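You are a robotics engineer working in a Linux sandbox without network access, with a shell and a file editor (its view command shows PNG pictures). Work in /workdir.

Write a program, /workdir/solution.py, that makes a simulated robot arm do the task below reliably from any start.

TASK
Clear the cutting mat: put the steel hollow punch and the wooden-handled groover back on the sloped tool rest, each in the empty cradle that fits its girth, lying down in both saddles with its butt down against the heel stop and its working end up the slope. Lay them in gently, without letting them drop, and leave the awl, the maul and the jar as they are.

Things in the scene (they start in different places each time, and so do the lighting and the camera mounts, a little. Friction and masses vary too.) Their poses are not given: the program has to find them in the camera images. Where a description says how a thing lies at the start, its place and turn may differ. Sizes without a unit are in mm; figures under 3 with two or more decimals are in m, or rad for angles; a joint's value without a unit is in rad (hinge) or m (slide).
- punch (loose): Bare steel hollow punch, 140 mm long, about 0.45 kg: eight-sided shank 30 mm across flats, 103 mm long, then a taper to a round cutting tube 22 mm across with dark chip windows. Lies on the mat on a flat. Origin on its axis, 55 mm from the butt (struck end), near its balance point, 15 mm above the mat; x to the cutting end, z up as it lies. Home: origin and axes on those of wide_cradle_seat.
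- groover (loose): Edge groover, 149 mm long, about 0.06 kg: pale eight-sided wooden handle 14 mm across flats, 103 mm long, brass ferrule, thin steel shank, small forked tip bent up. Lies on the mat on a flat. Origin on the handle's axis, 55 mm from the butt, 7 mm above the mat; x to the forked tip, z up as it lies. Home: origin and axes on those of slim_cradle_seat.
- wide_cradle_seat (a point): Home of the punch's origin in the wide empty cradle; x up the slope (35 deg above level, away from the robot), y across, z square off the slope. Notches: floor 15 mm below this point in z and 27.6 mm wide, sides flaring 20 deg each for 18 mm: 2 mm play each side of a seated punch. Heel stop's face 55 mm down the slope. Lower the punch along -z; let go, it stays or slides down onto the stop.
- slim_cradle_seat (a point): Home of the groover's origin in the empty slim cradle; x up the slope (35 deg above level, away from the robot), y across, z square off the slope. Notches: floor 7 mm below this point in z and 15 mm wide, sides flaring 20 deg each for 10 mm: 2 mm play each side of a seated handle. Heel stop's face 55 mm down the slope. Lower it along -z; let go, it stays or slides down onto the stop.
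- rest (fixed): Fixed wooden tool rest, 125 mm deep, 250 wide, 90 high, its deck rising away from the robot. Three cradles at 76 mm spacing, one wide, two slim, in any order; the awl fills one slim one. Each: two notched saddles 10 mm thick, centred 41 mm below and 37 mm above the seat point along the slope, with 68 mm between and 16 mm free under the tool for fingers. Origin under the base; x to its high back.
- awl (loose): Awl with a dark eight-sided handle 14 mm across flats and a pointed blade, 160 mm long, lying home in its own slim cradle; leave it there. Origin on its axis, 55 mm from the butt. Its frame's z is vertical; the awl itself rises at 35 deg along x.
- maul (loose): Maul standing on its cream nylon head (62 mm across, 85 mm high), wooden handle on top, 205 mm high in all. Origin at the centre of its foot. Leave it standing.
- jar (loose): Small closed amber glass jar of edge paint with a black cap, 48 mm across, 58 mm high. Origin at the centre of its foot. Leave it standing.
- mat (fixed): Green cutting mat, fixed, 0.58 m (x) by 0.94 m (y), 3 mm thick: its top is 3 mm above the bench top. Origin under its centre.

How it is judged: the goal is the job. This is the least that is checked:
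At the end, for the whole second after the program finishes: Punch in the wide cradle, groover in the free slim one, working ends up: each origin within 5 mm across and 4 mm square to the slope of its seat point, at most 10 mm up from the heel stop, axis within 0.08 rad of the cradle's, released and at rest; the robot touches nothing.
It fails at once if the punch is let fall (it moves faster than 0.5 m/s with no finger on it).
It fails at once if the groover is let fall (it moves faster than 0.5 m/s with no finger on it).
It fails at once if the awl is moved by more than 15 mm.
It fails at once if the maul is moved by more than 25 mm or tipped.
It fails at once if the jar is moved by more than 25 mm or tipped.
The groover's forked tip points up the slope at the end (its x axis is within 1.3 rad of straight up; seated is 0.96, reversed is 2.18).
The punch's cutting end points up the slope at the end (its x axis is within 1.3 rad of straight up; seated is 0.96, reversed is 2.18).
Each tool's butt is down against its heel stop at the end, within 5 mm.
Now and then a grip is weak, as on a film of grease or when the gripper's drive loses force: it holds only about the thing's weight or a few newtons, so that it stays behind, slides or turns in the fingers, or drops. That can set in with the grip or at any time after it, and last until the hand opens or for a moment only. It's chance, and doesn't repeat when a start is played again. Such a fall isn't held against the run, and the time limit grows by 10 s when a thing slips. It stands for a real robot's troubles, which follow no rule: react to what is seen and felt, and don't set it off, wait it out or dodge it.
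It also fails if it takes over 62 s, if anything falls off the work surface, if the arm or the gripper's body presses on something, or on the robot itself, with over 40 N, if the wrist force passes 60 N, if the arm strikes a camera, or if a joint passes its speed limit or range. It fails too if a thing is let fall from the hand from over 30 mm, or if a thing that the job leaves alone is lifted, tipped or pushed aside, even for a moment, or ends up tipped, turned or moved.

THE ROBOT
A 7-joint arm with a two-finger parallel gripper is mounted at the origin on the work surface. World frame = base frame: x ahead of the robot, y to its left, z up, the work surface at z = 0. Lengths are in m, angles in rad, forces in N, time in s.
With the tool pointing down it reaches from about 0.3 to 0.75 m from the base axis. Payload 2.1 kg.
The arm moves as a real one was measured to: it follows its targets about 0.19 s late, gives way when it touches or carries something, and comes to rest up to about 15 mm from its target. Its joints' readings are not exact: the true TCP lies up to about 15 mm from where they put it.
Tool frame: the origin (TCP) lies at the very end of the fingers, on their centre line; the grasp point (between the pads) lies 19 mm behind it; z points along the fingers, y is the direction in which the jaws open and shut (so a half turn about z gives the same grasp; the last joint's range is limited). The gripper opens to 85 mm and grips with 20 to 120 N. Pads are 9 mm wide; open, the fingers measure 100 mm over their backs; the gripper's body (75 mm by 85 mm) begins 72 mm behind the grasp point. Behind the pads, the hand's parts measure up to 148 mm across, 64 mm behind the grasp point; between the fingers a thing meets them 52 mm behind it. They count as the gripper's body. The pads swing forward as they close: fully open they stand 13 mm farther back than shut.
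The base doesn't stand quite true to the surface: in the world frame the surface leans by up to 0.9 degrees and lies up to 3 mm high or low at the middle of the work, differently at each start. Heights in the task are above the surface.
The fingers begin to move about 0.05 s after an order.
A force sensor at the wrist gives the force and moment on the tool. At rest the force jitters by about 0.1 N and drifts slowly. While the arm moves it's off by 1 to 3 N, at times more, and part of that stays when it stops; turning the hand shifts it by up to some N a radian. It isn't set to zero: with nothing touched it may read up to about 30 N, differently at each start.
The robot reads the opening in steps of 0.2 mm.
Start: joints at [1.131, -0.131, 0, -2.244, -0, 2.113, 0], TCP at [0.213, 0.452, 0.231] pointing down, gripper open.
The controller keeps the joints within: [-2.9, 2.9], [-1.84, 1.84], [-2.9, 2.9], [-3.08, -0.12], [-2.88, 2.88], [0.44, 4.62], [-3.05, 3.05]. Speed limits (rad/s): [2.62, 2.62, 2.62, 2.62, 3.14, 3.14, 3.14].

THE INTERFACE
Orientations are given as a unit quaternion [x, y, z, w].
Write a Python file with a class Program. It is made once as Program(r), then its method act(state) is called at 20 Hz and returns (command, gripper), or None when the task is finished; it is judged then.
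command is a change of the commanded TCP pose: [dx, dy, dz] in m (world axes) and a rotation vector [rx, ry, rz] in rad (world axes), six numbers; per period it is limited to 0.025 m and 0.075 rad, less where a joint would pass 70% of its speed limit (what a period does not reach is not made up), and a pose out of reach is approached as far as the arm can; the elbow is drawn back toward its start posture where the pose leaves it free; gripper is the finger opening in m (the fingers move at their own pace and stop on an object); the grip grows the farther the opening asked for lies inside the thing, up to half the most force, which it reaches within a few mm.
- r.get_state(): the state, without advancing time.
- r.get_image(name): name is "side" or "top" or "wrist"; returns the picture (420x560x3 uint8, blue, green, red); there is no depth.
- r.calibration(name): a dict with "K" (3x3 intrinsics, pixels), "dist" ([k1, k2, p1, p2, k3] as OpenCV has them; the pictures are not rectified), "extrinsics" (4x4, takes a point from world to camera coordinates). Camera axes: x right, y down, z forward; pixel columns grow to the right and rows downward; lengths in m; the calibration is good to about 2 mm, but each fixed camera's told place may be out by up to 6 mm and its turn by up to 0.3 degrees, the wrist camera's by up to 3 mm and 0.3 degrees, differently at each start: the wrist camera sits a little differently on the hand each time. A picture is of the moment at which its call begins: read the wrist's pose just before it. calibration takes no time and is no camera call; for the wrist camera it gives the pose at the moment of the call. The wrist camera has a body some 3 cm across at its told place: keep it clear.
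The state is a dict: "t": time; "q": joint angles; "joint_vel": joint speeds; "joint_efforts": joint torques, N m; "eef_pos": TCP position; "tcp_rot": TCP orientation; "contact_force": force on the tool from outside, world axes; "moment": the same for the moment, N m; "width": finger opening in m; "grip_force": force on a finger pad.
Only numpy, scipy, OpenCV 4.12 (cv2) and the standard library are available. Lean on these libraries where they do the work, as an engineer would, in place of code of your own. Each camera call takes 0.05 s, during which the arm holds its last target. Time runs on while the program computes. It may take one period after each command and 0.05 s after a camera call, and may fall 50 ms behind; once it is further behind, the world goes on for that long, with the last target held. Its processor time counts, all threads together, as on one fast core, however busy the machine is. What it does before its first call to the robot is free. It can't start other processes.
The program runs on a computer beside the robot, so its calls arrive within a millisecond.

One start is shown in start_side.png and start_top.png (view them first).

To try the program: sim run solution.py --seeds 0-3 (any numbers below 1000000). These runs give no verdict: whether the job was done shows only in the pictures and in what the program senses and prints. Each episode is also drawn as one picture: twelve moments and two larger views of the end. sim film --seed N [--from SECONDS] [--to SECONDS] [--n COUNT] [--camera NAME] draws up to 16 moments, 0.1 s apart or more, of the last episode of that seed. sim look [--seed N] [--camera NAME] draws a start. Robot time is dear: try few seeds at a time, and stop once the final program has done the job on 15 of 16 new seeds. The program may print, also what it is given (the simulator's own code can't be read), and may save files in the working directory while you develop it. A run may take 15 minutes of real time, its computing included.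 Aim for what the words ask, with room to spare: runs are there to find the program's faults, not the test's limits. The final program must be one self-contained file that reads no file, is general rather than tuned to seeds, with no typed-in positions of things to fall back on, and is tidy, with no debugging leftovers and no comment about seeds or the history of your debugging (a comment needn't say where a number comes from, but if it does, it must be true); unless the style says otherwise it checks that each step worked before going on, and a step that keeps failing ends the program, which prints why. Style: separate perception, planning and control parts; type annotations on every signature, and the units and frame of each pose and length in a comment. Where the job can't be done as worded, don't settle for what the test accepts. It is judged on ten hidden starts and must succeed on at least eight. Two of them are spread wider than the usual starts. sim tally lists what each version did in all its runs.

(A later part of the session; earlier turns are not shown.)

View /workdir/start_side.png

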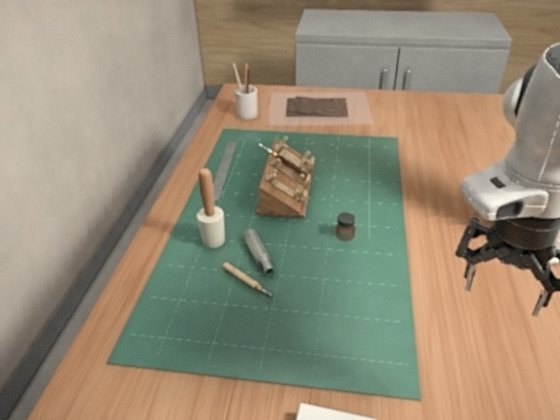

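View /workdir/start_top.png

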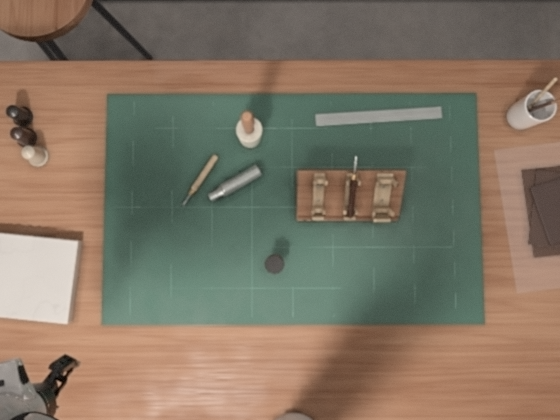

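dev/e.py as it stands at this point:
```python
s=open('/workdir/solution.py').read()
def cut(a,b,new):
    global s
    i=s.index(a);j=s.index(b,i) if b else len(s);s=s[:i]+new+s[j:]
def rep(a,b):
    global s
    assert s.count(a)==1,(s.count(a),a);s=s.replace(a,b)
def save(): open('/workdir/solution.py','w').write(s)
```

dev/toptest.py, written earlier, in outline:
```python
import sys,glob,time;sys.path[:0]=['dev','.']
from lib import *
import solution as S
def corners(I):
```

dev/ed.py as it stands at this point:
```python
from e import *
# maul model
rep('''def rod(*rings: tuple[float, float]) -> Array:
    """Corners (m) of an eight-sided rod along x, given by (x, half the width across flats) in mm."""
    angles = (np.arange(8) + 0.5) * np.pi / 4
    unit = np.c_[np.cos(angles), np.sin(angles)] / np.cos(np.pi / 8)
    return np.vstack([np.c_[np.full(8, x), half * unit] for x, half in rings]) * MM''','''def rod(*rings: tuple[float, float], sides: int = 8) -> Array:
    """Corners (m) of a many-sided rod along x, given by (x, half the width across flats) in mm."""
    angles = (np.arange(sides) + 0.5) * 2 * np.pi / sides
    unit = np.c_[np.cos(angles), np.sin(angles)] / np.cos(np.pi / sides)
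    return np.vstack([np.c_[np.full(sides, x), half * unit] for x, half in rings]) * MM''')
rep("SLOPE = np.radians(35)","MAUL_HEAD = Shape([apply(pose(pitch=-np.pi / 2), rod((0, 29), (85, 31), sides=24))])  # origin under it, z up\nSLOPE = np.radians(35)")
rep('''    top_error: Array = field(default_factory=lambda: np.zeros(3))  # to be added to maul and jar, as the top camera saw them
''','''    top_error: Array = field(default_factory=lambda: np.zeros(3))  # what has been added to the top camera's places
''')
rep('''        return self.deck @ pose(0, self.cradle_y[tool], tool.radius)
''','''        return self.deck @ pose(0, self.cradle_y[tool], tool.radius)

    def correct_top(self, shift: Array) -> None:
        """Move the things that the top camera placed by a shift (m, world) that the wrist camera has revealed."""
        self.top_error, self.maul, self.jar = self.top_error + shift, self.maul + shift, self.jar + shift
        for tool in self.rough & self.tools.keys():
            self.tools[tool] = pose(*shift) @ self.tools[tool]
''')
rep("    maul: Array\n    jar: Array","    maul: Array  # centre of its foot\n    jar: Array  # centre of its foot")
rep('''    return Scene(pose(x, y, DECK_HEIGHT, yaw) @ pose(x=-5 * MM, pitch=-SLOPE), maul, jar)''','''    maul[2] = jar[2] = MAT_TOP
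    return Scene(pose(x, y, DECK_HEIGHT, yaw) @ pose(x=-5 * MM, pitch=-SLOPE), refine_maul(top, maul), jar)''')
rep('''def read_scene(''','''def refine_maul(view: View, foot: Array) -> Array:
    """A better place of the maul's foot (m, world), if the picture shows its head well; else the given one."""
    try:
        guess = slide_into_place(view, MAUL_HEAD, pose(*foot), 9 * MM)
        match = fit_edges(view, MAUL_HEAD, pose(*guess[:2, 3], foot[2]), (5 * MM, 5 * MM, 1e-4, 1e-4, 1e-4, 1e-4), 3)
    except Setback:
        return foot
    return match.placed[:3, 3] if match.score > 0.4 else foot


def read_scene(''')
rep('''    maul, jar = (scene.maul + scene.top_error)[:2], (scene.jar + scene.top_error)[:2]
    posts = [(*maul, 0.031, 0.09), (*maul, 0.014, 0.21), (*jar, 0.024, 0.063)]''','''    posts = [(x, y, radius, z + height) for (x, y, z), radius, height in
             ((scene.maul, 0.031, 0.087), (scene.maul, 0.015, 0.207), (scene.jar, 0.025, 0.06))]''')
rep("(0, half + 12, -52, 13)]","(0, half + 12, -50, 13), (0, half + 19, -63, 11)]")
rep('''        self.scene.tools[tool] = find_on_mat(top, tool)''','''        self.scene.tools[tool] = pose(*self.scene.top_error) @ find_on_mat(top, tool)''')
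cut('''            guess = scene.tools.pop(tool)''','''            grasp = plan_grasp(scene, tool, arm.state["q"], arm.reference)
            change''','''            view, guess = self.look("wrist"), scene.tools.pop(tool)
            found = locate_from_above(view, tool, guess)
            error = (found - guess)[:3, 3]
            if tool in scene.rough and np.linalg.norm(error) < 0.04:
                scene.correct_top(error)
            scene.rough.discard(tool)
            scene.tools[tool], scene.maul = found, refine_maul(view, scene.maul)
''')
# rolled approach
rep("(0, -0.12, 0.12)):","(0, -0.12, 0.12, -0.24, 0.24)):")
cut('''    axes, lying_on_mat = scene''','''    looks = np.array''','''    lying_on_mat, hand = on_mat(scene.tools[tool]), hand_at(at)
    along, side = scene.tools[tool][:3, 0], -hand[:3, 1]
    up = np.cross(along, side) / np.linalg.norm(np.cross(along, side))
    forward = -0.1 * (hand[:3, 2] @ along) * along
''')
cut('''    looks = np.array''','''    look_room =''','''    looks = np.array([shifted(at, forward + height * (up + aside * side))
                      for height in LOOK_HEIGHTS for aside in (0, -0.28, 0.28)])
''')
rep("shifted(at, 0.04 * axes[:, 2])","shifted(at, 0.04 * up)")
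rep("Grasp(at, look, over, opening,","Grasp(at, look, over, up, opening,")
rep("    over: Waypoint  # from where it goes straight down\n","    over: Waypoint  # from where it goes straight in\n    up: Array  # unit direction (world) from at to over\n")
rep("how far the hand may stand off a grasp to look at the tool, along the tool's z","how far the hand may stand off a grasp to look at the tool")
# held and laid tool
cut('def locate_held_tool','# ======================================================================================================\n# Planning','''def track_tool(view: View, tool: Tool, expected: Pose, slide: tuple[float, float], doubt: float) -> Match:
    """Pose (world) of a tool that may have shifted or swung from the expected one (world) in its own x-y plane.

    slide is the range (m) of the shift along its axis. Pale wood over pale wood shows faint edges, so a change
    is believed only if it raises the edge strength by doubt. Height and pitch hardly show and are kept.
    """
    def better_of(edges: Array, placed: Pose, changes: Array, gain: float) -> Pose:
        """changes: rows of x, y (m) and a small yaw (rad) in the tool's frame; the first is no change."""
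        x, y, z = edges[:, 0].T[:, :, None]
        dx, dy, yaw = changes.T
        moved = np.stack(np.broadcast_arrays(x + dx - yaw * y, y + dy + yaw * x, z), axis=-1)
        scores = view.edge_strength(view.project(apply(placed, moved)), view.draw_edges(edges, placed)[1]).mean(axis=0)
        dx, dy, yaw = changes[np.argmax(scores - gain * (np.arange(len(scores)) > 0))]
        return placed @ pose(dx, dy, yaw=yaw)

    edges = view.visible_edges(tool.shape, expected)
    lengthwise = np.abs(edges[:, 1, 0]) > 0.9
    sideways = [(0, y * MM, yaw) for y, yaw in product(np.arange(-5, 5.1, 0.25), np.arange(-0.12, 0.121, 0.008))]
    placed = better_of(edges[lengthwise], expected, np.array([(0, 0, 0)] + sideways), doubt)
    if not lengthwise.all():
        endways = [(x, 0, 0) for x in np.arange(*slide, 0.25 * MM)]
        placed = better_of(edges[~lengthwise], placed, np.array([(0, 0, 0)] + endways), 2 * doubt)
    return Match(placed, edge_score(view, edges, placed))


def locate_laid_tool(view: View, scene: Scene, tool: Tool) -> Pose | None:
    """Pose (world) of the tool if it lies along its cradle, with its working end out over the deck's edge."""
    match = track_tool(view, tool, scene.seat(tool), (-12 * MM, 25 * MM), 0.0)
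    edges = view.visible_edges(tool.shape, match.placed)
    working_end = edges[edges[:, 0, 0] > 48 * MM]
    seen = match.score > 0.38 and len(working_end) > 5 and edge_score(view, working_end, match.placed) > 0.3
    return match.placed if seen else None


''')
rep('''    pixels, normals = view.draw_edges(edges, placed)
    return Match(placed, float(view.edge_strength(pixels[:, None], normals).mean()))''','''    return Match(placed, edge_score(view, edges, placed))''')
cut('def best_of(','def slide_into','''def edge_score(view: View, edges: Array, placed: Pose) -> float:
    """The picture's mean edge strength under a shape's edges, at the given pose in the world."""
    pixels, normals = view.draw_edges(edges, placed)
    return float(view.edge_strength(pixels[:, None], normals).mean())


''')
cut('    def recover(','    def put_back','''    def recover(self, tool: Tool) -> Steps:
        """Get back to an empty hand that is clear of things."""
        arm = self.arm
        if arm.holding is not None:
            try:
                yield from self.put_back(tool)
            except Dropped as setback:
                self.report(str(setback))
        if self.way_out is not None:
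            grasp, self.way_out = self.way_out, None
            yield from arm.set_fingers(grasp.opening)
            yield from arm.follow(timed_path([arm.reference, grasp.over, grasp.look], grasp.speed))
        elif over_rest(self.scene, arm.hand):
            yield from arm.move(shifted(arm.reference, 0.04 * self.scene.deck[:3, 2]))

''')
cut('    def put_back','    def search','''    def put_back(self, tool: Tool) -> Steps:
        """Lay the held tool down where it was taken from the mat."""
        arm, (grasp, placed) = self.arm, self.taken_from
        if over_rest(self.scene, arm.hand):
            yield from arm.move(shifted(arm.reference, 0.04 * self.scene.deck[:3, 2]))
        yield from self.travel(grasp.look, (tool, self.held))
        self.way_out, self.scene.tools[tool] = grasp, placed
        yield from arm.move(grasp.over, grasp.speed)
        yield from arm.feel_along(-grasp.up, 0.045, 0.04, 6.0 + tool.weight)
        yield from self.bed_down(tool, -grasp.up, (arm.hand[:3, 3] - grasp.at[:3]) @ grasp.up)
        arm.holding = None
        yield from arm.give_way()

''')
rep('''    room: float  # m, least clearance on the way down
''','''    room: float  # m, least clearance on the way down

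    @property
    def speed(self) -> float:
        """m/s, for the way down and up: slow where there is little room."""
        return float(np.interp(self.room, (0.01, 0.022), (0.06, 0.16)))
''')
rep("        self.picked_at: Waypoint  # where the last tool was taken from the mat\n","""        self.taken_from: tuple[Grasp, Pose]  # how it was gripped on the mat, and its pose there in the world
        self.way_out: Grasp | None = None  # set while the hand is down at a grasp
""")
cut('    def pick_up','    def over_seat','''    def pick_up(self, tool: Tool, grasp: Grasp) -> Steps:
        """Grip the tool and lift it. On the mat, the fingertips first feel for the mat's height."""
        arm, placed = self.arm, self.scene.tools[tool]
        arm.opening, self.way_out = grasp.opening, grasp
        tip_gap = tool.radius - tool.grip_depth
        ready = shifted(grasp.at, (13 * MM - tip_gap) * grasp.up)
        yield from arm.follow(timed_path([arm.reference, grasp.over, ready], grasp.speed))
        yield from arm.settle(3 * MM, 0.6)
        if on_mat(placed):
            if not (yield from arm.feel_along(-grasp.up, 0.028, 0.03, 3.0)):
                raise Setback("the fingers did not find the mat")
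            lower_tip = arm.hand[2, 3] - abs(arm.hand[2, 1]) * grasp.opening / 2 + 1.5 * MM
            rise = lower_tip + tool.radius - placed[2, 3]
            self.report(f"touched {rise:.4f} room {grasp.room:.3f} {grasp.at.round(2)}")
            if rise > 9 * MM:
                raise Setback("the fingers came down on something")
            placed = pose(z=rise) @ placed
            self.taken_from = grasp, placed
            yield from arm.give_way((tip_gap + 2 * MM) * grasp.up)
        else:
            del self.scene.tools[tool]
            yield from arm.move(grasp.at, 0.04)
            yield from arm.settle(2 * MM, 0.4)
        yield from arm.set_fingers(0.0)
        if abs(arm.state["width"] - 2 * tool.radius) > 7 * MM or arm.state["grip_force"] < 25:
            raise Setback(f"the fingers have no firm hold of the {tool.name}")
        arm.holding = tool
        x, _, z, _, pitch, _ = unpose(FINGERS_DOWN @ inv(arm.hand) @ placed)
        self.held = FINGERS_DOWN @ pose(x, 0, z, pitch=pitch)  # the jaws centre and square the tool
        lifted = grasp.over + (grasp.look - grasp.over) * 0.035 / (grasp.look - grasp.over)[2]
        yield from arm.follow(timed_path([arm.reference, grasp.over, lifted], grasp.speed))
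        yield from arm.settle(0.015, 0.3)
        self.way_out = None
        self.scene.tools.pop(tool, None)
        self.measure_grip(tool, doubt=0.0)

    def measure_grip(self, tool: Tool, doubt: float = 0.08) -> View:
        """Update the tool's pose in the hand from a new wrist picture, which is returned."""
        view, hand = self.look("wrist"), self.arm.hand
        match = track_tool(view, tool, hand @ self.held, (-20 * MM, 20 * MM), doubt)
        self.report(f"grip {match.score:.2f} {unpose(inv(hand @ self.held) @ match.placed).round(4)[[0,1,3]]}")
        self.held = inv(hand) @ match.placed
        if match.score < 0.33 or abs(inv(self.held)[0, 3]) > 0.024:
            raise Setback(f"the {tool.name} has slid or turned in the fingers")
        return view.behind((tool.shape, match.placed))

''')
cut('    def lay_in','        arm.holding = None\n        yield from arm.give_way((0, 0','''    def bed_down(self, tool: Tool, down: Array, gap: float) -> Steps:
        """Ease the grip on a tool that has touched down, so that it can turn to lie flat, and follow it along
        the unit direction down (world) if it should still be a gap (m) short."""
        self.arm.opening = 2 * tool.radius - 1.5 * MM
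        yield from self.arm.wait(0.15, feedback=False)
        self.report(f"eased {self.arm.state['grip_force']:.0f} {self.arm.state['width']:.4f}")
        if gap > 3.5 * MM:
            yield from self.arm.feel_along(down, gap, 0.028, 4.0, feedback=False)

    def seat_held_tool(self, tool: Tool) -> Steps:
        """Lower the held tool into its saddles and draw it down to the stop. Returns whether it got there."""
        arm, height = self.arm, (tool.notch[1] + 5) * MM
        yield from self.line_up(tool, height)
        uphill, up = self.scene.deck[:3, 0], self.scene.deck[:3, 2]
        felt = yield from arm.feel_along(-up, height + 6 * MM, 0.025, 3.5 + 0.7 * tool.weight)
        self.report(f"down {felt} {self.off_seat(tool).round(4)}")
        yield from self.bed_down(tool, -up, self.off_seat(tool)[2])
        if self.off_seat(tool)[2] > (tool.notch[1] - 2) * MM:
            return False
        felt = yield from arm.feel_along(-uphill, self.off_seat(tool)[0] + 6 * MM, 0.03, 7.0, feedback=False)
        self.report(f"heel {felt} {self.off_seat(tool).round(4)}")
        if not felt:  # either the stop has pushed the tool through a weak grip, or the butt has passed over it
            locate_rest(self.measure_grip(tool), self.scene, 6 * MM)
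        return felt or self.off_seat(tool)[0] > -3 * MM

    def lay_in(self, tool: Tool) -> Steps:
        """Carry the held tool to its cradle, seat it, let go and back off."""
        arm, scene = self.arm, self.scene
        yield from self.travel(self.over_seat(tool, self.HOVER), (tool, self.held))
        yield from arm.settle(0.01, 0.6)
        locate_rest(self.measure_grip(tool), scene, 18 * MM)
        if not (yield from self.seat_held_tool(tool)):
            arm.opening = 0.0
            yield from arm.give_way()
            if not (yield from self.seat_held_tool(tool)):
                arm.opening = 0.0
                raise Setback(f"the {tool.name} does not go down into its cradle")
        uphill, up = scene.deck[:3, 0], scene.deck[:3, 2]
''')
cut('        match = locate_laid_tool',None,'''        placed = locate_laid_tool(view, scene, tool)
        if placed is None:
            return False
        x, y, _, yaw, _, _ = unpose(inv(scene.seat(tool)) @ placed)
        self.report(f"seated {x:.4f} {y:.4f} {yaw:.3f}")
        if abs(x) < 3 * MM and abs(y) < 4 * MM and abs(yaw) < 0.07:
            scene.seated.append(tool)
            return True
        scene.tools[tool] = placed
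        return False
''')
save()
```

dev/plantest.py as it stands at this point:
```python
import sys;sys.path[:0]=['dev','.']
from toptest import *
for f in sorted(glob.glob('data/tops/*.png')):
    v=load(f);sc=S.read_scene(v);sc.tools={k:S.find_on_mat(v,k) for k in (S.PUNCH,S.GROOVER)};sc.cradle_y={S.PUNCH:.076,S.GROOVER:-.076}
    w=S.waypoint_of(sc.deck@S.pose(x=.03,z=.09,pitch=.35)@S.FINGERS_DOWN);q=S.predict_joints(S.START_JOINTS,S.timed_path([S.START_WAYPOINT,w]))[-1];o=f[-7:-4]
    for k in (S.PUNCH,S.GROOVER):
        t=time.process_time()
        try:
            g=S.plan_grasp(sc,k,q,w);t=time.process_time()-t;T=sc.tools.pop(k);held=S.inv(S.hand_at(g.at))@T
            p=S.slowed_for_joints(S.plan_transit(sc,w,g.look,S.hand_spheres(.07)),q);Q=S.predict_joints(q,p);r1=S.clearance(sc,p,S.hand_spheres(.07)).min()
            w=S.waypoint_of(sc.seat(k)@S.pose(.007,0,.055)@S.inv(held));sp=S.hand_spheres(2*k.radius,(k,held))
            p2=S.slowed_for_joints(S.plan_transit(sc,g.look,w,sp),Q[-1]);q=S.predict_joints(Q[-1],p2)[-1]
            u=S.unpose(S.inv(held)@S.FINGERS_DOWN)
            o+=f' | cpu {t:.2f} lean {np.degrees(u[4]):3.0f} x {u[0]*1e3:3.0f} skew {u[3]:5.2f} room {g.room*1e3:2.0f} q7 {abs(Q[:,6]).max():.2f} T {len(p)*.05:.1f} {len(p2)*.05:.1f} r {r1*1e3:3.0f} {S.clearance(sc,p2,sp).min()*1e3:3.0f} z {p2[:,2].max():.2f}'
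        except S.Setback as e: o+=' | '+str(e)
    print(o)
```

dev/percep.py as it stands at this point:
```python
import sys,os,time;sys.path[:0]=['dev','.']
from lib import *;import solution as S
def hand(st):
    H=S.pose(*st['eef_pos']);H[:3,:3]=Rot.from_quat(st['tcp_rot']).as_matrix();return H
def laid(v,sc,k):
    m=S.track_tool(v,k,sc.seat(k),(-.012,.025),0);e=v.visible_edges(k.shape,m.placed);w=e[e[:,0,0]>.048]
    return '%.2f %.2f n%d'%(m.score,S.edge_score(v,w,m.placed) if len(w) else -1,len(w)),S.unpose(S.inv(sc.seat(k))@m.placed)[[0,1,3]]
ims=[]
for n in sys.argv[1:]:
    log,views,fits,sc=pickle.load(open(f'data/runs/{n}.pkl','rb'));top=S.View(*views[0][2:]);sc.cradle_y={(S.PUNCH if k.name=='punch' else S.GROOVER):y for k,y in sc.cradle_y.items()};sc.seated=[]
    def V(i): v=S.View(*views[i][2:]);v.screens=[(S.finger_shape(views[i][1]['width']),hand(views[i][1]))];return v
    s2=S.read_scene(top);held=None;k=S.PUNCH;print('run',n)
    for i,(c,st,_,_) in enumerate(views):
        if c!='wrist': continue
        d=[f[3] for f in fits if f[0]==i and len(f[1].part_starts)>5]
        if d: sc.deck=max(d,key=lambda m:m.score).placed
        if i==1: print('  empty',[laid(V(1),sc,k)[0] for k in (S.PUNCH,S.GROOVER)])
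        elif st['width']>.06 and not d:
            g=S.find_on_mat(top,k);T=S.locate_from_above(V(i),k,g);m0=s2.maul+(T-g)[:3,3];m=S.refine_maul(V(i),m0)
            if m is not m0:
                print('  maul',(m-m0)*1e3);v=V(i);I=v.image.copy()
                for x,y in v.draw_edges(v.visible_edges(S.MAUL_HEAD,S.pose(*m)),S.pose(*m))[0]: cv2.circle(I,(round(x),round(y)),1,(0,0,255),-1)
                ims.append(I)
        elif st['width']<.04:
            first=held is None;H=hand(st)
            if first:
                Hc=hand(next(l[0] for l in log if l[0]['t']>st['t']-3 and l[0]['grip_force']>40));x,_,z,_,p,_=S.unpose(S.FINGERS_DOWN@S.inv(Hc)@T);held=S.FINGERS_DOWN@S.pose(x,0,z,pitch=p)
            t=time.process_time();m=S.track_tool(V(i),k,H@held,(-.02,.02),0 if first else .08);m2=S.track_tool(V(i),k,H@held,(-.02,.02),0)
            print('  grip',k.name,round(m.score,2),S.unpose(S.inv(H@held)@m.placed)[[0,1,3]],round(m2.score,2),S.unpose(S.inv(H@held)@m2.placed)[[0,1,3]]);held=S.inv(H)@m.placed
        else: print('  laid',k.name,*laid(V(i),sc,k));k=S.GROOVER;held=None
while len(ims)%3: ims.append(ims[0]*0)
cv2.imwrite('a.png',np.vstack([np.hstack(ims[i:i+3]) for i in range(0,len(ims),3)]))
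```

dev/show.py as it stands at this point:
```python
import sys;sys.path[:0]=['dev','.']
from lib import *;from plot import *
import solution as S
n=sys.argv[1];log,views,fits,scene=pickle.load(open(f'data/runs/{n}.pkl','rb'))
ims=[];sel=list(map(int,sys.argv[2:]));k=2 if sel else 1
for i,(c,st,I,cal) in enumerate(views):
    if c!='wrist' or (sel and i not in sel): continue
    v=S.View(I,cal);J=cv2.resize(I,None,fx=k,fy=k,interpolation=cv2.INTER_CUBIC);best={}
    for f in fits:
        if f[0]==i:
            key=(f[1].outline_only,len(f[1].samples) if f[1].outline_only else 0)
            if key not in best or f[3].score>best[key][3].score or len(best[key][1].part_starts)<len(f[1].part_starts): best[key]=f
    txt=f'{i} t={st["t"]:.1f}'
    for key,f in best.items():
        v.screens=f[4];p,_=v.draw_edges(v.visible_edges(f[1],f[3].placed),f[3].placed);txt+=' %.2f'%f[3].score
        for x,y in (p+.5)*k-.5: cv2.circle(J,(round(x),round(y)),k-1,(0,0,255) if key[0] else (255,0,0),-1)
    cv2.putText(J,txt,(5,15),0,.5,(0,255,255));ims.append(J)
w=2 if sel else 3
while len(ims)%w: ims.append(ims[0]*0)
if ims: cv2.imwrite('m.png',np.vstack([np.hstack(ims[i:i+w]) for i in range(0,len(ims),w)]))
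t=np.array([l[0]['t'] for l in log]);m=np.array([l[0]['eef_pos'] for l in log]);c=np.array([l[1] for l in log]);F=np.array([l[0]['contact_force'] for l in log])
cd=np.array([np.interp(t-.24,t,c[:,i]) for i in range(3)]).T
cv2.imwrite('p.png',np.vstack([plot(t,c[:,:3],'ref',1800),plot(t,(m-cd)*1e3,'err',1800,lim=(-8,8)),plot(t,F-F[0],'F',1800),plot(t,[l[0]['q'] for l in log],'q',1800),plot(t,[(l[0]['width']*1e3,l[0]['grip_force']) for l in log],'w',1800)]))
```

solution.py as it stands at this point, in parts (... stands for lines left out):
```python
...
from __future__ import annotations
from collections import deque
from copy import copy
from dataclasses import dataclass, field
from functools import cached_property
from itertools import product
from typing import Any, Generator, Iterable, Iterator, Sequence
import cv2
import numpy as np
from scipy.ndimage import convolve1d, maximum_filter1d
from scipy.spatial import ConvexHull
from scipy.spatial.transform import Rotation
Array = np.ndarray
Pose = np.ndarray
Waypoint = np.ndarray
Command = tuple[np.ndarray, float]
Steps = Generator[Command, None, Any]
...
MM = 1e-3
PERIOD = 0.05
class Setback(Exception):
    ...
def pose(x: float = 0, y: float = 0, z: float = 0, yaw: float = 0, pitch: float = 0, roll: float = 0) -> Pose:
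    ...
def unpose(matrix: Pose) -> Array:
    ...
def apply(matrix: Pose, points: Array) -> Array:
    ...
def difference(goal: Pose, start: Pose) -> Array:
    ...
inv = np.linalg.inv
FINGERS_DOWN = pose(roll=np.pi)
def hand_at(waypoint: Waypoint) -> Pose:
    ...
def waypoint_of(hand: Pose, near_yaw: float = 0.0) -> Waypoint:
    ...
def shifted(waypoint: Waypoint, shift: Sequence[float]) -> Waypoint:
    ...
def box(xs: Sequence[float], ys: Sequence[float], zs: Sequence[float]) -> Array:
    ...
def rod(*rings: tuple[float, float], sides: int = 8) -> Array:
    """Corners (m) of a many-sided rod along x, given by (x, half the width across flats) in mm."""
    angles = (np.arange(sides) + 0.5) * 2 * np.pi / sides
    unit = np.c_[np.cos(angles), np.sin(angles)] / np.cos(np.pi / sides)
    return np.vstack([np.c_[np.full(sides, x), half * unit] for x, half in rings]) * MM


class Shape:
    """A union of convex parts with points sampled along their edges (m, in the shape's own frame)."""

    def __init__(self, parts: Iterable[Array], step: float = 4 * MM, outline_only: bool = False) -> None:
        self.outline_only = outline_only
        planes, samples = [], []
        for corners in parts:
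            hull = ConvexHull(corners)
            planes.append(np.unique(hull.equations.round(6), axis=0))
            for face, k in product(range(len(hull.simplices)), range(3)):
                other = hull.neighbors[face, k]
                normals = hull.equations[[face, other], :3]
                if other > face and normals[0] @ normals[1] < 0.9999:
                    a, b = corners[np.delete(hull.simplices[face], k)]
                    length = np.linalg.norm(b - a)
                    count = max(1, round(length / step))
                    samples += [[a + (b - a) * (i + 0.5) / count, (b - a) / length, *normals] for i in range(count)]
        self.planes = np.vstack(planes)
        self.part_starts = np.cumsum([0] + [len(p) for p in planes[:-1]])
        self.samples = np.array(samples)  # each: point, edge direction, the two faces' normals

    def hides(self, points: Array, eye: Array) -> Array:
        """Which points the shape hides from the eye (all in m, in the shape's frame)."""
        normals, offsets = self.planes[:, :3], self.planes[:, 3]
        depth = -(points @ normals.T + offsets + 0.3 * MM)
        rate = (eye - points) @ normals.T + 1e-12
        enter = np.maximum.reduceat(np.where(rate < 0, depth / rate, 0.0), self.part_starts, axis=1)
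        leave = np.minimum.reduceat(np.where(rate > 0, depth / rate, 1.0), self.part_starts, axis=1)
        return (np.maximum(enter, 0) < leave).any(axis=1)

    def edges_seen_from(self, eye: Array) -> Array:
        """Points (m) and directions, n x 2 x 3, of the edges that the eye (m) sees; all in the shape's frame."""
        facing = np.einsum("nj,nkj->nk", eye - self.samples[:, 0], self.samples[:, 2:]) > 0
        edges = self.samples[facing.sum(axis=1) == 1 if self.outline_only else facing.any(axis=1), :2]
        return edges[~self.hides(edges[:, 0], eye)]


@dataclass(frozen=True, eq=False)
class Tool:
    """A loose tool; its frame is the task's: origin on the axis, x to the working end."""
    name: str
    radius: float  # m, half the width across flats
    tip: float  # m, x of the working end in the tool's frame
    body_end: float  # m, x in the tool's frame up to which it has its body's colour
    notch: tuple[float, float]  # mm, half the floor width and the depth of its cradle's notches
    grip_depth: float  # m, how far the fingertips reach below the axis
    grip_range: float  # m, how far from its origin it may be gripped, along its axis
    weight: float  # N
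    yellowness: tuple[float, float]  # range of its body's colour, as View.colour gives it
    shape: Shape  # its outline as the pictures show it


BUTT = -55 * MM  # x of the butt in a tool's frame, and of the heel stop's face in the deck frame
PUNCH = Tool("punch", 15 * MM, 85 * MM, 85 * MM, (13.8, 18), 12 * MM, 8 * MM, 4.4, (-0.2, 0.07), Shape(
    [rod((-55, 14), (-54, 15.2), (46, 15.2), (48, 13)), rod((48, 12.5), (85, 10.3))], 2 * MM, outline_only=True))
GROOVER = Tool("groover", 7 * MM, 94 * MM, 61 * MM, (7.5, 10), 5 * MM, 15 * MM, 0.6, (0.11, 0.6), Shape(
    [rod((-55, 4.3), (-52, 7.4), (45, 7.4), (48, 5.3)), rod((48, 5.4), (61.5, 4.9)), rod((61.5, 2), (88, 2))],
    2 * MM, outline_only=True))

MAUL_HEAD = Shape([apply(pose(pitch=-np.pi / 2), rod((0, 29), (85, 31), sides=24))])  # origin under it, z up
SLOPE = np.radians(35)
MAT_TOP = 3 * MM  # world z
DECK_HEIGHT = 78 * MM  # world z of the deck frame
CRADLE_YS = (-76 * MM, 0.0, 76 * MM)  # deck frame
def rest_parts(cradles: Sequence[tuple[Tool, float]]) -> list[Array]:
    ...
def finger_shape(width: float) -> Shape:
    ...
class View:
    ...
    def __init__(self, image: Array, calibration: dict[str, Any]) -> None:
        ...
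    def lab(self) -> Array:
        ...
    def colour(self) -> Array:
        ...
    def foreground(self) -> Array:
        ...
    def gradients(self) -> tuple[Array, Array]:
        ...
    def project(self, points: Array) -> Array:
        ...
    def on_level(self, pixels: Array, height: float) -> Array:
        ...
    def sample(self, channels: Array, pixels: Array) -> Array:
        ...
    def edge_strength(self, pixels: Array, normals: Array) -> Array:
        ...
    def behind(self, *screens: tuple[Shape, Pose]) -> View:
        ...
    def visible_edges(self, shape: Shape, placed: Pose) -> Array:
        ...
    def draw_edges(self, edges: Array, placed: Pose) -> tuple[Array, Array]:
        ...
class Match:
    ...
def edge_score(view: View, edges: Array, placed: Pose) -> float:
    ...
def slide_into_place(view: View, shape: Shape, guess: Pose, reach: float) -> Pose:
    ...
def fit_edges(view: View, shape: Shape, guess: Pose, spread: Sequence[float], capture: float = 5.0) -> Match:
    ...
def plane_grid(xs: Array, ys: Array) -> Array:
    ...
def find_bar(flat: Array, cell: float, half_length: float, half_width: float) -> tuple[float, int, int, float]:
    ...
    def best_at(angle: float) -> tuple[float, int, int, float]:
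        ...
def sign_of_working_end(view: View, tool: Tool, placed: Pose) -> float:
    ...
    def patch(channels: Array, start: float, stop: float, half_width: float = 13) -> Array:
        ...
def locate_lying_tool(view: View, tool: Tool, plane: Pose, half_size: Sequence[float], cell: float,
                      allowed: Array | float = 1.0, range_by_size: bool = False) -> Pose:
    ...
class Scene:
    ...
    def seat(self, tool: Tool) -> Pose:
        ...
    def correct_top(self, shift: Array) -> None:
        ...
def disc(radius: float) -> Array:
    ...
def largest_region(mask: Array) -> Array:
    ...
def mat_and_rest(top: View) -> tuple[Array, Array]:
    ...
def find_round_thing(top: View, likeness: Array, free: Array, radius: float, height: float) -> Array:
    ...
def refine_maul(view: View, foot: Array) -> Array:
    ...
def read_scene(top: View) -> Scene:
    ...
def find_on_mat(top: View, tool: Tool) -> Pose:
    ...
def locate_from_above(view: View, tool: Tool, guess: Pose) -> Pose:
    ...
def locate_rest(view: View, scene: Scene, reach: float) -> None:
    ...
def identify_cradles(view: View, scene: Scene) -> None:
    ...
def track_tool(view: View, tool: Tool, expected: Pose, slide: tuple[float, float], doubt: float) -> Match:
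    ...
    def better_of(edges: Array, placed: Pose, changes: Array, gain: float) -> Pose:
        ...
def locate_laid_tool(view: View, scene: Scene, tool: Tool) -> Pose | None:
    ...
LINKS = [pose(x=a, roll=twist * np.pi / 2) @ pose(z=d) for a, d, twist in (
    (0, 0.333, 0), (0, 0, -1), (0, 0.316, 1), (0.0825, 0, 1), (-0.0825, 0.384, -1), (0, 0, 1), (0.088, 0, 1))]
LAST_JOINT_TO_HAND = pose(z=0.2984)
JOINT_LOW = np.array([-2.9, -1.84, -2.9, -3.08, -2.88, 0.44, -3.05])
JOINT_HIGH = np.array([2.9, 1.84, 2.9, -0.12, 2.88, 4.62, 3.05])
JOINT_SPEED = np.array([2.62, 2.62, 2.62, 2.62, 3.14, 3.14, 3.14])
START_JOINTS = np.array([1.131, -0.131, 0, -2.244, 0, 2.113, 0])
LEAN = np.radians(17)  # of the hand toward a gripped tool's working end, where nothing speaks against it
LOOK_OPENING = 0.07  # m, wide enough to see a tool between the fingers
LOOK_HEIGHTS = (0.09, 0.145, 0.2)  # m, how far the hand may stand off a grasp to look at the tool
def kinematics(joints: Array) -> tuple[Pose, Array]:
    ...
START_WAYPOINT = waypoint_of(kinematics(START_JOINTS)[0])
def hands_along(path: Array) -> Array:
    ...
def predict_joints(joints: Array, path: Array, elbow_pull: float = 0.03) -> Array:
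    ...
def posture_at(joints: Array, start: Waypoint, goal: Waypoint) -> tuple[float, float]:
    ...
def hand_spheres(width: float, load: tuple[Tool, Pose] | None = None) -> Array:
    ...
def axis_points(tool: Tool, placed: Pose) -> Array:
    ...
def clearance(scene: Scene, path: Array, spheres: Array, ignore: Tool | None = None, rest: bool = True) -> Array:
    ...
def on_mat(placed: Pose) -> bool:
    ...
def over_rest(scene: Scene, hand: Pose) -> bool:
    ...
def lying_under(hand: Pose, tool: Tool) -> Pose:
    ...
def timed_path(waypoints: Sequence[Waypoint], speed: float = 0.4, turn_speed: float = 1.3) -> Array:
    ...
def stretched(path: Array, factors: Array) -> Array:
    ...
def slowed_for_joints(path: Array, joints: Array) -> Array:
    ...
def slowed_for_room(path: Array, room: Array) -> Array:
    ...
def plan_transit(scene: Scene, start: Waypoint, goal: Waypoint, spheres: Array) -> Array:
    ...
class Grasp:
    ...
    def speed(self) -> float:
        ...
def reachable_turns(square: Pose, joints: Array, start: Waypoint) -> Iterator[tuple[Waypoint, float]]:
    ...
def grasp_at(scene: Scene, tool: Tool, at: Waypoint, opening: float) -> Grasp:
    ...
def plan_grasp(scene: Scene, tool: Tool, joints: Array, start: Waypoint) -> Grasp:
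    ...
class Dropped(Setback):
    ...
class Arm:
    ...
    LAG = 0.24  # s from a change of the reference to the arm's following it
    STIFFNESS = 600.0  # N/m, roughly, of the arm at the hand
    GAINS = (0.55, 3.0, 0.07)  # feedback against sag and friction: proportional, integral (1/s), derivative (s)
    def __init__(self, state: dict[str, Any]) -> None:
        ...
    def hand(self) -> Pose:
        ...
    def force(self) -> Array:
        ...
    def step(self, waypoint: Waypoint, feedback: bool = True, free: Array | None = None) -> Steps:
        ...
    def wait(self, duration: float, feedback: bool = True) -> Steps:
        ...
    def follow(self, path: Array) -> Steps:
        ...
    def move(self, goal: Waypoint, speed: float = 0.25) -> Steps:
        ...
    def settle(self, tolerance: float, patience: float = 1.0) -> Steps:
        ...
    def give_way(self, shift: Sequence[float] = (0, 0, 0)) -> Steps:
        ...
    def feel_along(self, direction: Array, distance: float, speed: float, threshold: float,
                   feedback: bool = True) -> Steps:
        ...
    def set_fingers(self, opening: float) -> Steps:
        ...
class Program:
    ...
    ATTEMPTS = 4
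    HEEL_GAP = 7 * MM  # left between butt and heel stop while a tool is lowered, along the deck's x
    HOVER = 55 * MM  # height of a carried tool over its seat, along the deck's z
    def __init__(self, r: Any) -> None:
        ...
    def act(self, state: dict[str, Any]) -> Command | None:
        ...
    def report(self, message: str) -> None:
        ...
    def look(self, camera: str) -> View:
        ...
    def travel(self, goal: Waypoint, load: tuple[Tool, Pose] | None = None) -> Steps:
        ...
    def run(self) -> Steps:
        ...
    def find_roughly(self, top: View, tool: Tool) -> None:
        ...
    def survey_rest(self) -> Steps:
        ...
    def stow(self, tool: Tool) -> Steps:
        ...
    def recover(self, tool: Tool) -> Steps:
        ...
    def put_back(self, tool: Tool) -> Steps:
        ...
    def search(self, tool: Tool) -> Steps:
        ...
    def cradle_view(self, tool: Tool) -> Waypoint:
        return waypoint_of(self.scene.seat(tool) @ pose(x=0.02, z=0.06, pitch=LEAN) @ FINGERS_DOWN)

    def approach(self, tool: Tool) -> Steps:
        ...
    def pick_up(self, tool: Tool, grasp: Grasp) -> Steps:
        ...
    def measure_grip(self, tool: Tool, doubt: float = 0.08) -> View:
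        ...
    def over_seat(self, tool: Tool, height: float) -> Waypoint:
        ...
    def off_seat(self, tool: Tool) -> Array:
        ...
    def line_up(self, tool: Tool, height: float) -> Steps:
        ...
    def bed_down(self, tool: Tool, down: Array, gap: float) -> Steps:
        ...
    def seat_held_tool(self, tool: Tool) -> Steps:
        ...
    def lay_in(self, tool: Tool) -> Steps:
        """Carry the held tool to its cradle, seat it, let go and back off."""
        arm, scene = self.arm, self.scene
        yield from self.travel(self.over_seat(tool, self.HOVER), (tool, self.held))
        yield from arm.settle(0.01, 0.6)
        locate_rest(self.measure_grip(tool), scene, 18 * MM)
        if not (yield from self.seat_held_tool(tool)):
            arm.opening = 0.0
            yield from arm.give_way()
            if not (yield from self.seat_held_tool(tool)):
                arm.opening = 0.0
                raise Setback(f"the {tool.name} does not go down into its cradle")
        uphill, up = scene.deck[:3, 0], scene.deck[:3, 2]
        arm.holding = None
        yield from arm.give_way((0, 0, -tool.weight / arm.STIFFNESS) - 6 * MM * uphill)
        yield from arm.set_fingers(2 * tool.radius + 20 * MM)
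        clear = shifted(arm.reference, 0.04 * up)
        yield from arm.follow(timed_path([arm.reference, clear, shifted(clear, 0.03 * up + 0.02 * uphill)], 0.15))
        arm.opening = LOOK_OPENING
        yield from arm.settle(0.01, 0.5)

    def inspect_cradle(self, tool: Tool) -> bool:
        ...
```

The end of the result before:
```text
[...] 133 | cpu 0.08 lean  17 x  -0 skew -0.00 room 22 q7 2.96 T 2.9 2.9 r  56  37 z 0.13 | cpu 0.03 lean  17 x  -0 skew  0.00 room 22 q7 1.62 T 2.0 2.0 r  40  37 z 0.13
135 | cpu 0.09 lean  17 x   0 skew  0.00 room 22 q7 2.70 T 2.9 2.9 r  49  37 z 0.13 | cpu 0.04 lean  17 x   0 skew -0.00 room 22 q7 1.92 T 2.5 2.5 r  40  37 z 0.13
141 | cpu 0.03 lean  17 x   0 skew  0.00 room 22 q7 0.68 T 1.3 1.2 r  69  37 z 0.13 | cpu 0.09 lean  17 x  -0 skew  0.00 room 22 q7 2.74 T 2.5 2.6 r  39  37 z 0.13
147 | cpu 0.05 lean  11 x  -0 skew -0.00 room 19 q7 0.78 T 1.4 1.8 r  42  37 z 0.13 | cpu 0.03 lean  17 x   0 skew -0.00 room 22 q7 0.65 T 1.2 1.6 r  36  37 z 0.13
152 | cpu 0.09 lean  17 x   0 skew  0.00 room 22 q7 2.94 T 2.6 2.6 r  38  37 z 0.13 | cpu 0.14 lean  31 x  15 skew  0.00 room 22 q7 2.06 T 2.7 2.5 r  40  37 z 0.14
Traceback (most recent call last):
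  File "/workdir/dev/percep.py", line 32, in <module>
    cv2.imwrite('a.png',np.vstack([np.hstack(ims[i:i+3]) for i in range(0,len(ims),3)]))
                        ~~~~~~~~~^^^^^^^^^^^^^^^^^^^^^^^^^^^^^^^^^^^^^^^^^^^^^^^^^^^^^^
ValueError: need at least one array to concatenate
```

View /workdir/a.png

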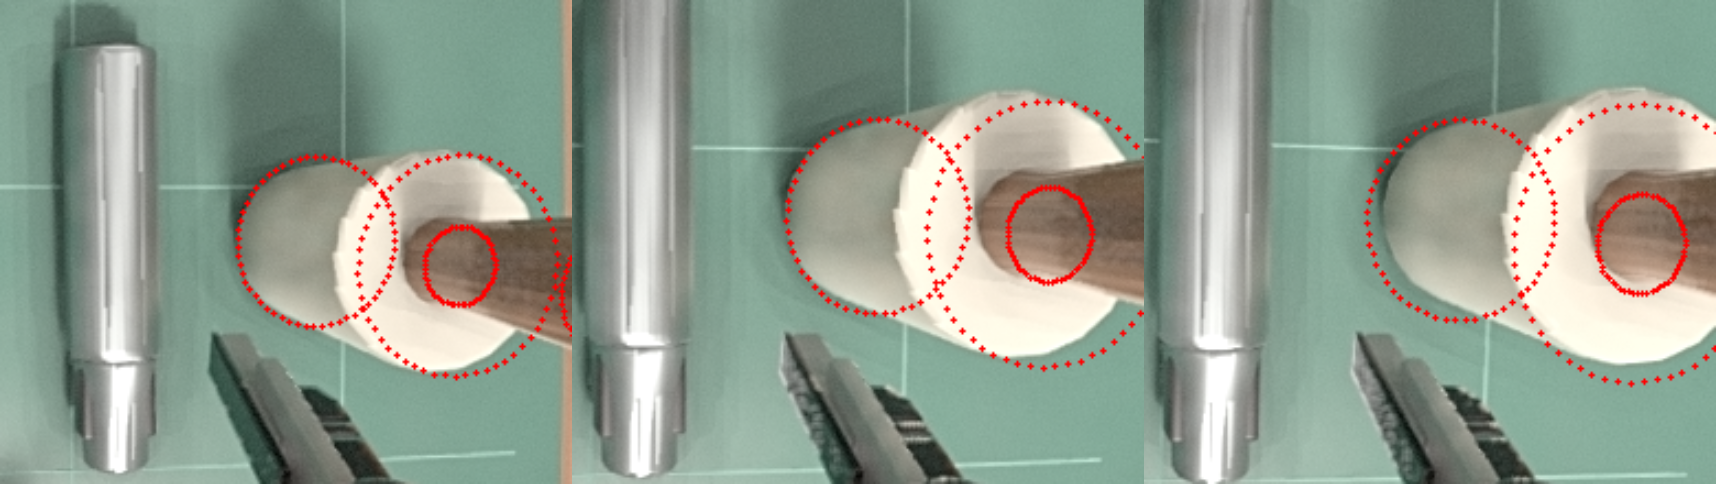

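```bash
cd /workdir; cat > dev/ed.py <<'E'
from e import *
import e
rep('''step: float = 4 * MM, outline_only: bool = False) -> None:
        self.outline_only = outline_only
''','''step: float = 4 * MM, crease: float = 0.0) -> None:
        """step (m) spaces the samples. Within the outline, only edges bent by more than crease (rad) show."""
''')
rep("the two faces' normals\n","the two faces' normals\n        self.sharp = (self.samples[:, 2] * self.samples[:, 3]).sum(axis=1) < np.cos(crease)\n")
rep("facing.sum(axis=1) == 1 if self.outline_only else facing.any(axis=1), :2]","(facing.sum(axis=1) == 1) | (facing.any(axis=1) & self.sharp), :2]")
e.s=e.s.replace("outline_only=True","crease=np.pi")
rep("sides=24))])  # origin under it, z up","sides=24))], crease=1.0)  # z up from its foot")
rep('''def track_tool(view: View, tool: Tool, expected: Pose, slide: tuple[float, float], doubt: float) -> Match:''','''def track_tool(view: View, tool: Tool, expected: Pose, slide: tuple[float, float], play: float, doubt: float) -> Match:''')
rep('''    slide is the range (m) of the shift along its axis. Pale wood over pale wood shows faint edges, so a change
    is believed only if it raises the edge strength by doubt. Height and pitch hardly show and are kept.''','''    slide is the range (m) of the shift along its axis, play (m) the most its saddle points may move sideways.
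    Pale wood over pale wood shows faint edges, so a change is believed only if it raises the edge strength by
    doubt. Height and pitch hardly show and are kept.''')
cut("    sideways = [(0","def locate_laid_tool",'''    ys = np.arange(-play, play + 1e-6, 0.25 * MM)
    sideways = [(0, (lower + upper) / 2, (upper - lower) / 0.08) for lower, upper in product(ys, ys)]
    placed = better_of(edges[lengthwise], expected, np.array([(0, 0, 0)] + sideways), doubt)
    matches = [Match(placed, edge_score(view, edges, placed))]
    if not lengthwise.all():
        endways = [(x, 0, 0) for x in np.arange(*slide, 0.25 * MM)]
        placed = better_of(edges[~lengthwise], placed, np.array([(0, 0, 0)] + endways), 2 * doubt)
        matches.append(Match(placed, edge_score(view, edges, placed)))
    return max(matches, key=lambda match: match.score)


''')
rep("(-12 * MM, 25 * MM), 0.0)","(-12 * MM, 25 * MM), 3.5 * MM, 0.0)")
rep("self.measure_grip(tool, doubt=0.0)","self.measure_grip(tool, play=7 * MM, doubt=0.0)")
rep('''tool: Tool, doubt: float = 0.08) -> View:
        """Update the tool's pose in the hand from a new wrist picture, which is returned."""''','''tool: Tool, play: float = 2 * MM, doubt: float = 0.08) -> View:
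        """Update the tool's pose in the hand from a new wrist picture, which is returned; see track_tool."""''')
rep("(-20 * MM, 20 * MM), doubt)","(-20 * MM, 20 * MM), play, doubt)")
rep('''        x, y, _, yaw, _, _ = unpose(inv(scene.seat(tool)) @ placed)''','''        x, y, _, yaw, _, _ = unpose(inv(scene.seat(tool)) @ placed)''')
rep("clear, shifted(clear, 0.03 * up + 0.02 * uphill)], 0.15))","clear, self.cradle_view(tool)], 0.15))")
rep("pose(x=0.02, z=0.06, pitch=LEAN)","pose(x=0.022, z=0.062, pitch=LEAN)")
save()
E
python3 dev/ed.py; sed -i 's/(-.012,.025),0)/(-.012,.025),.0035,0)/; s/(-.02,.02),0 if first/(-.02,.02),.007 if first else .002,0 if first/; s/(-.02,.02),0)/(-.02,.02),.002,0)/' dev/percep.py
sed -i 's/f\[1\].outline_only,len(f\[1\].samples) if f\[1\].outline_only else 0/len(f[1].part_starts)<4 and not f[1].sharp.all(),0 if f[1].sharp.all() else len(f[1].samples)/' dev/show.py
cat > dev/fix.py <<'E'
import solution as S,numpy as np
E
python3 dev/percep.py 1 3 4 5 6 7 8 | grep -E "maul|laid|run|groover 0";cp a.png b.png; python3 - <<'E'
import sys;sys.path[:0]=['dev','.']
from toptest import *
ims=[]
for f in sorted(glob.glob('data/tops/*.png'))[:24]:
    v=load(f);sc=S.read_scene(v);I=cv2.resize(v.image,None,fx=4,fy=4,interpolation=cv2.INTER_CUBIC);T=S.pose(*sc.maul);e=v.visible_edges(S.MAUL_HEAD,T)
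    for x,y in v.draw_edges(e,T)[0]*4+1.5: cv2.circle(I,(round(x),round(y)),1,(0,0,255),-1)
    x,y=(v.project(sc.maul)*4).astype(int);J=I[y-120:y+80,x-100:x+100].copy();cv2.putText(J,'%.2f'%S.edge_score(v,e,T),(0,12),0,.4,(255,255,255));ims.append(J)
b=cv2.imread('b.png');b=cv2.resize(b,None,fx=1600/b.shape[1],fy=1600/b.shape[1])
cv2.imwrite('a.png',np.vstack([np.hstack(ims[i:i+8]) for i in (0,8,16)]+[b]))
E
```

View /workdir/a.png

```text
run 1
  laid punch 0.74 -1.00 n0 [-0.0005 -0.0024  0.0031]
  grip groover 0.79 [0.002  0.0006 0.0094] 0.79 [0.002  0.0006 0.0094]
  grip groover 0.65 [ 0.  0. -0.] 0.65 [ 0.     -0.0001 -0.0094]
  grip groover 0.52 [-0.  0.  0.] 0.52 [-0.      0.0004 -0.0094]
  laid groover 0.56 0.61 n47 [ 0.0002 -0.0024 -0.0031]
run 3
  maul [ 0.3073  3.3774 -0.004 ]
  laid punch 0.55 0.56 n50 [ 0.0002 -0.0005  0.0063]
  grip groover 0.79 [ 0.0012 -0.0005 -0.0063] 0.79 [ 0.0012 -0.0005 -0.0062]
  grip groover 0.4 [-0.  0. -0.] 0.45 [-0.0005 -0.0004  0.0031]
  grip groover 0.5 [-0.  0. -0.] 0.56 [-0.0002 -0.      0.0063]
  laid groover 0.51 0.64 n51 [0.    0.003 0.   ]
run 4
  laid punch 0.64 0.63 n50 [-0.0007 -0.0025 -0.    ]
  grip groover 0.79 [ 0.0017 -0.0026  0.0156] 0.67 [ 0.002 -0.002  0.   ]
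  grip groover 0.67 [ 0.      0.0005 -0.    ] 0.67 [-0.0007  0.0005 -0.    ]
  grip groover 0.53 [-0.  0.  0.] 0.56 [-0.     -0.0001  0.0031]
  laid groover 0.52 0.69 n49 [-0.0007 -0.0007 -0.0187]
run 5
  laid punch 0.65 0.64 n50 [-0.0007 -0.0028  0.0063]
  grip groover 0.81 [0.0022 0.     0.0125] 0.81 [0.0022 0.     0.0125]
  grip groover 0.62 [ 0.  0. -0.] 0.63 [ 0.      0.     -0.0063]
  grip groover 0.57 [ 0. -0. -0.] 0.62 [ 0.0008 -0.0003 -0.    ]
  grip groover 0.6 [ 0. -0.  0.] 0.61 [ 0.     -0.     -0.0062]
  laid groover 0.64 0.70 n49 [ 0.0007 -0.0004  0.0219]
run 6
  maul [-5.9781 -4.1965 -0.0003]
  laid punch 0.66 0.61 n36 [-0.0012 -0.0025  0.0062]
  grip groover 0.8 [ 0.001  -0.0006 -0.0156] 0.8 [ 0.001  -0.0006 -0.0156]
  grip groover 0.64 [ 0.  0. -0.] 0.68 [ 0.      0.0003 -0.0063]
  grip groover 0.61 [ 0. -0. -0.] 0.65 [-0.      0.0002 -0.    ]
  laid groover 0.65 0.67 n51 [ 0.001  -0.0021 -0.0031]
run 7
  laid punch 0.67 0.71 n50 [-0.0008 -0.0028 -0.    ]
  grip groover 0.78 [-0.0017 -0.0008 -0.0219] 0.78 [-0.0017 -0.0008 -0.0219]
  grip groover 0.6 [0. 0. 0.] 0.62 [0.     0.0004 0.0031]
  grip groover 0.6 [0. 0. 0.] 0.64 [0.0007 0.0004 0.0031]
  laid groover 0.60 0.64 n51 [-0.0007 -0.0024  0.0094]
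run 8
  maul [ 1.5683  1.7878 -0.0138]
  maul [ 1.7888  2.1239 -0.0157]
  maul [ 7.5701  3.5674 -0.0147]
  laid punch 0.63 0.63 n50 [-0.0002 -0.0016  0.0031]
  grip groover 0.8 [-0.0005 -0.0005  0.    ] 0.8 [-0.0005 -0.0005  0.    ]
  grip groover 0.52 [0. 0. 0.] 0.53 [0.     0.0001 0.0031]
  grip groover 0.67 [-0.      0.0006  0.0031] 0.67 [-0.      0.0006  0.0031]
  laid groover 0.56 0.66 n49 [ 0.0007 -0.0021  0.0031]
```

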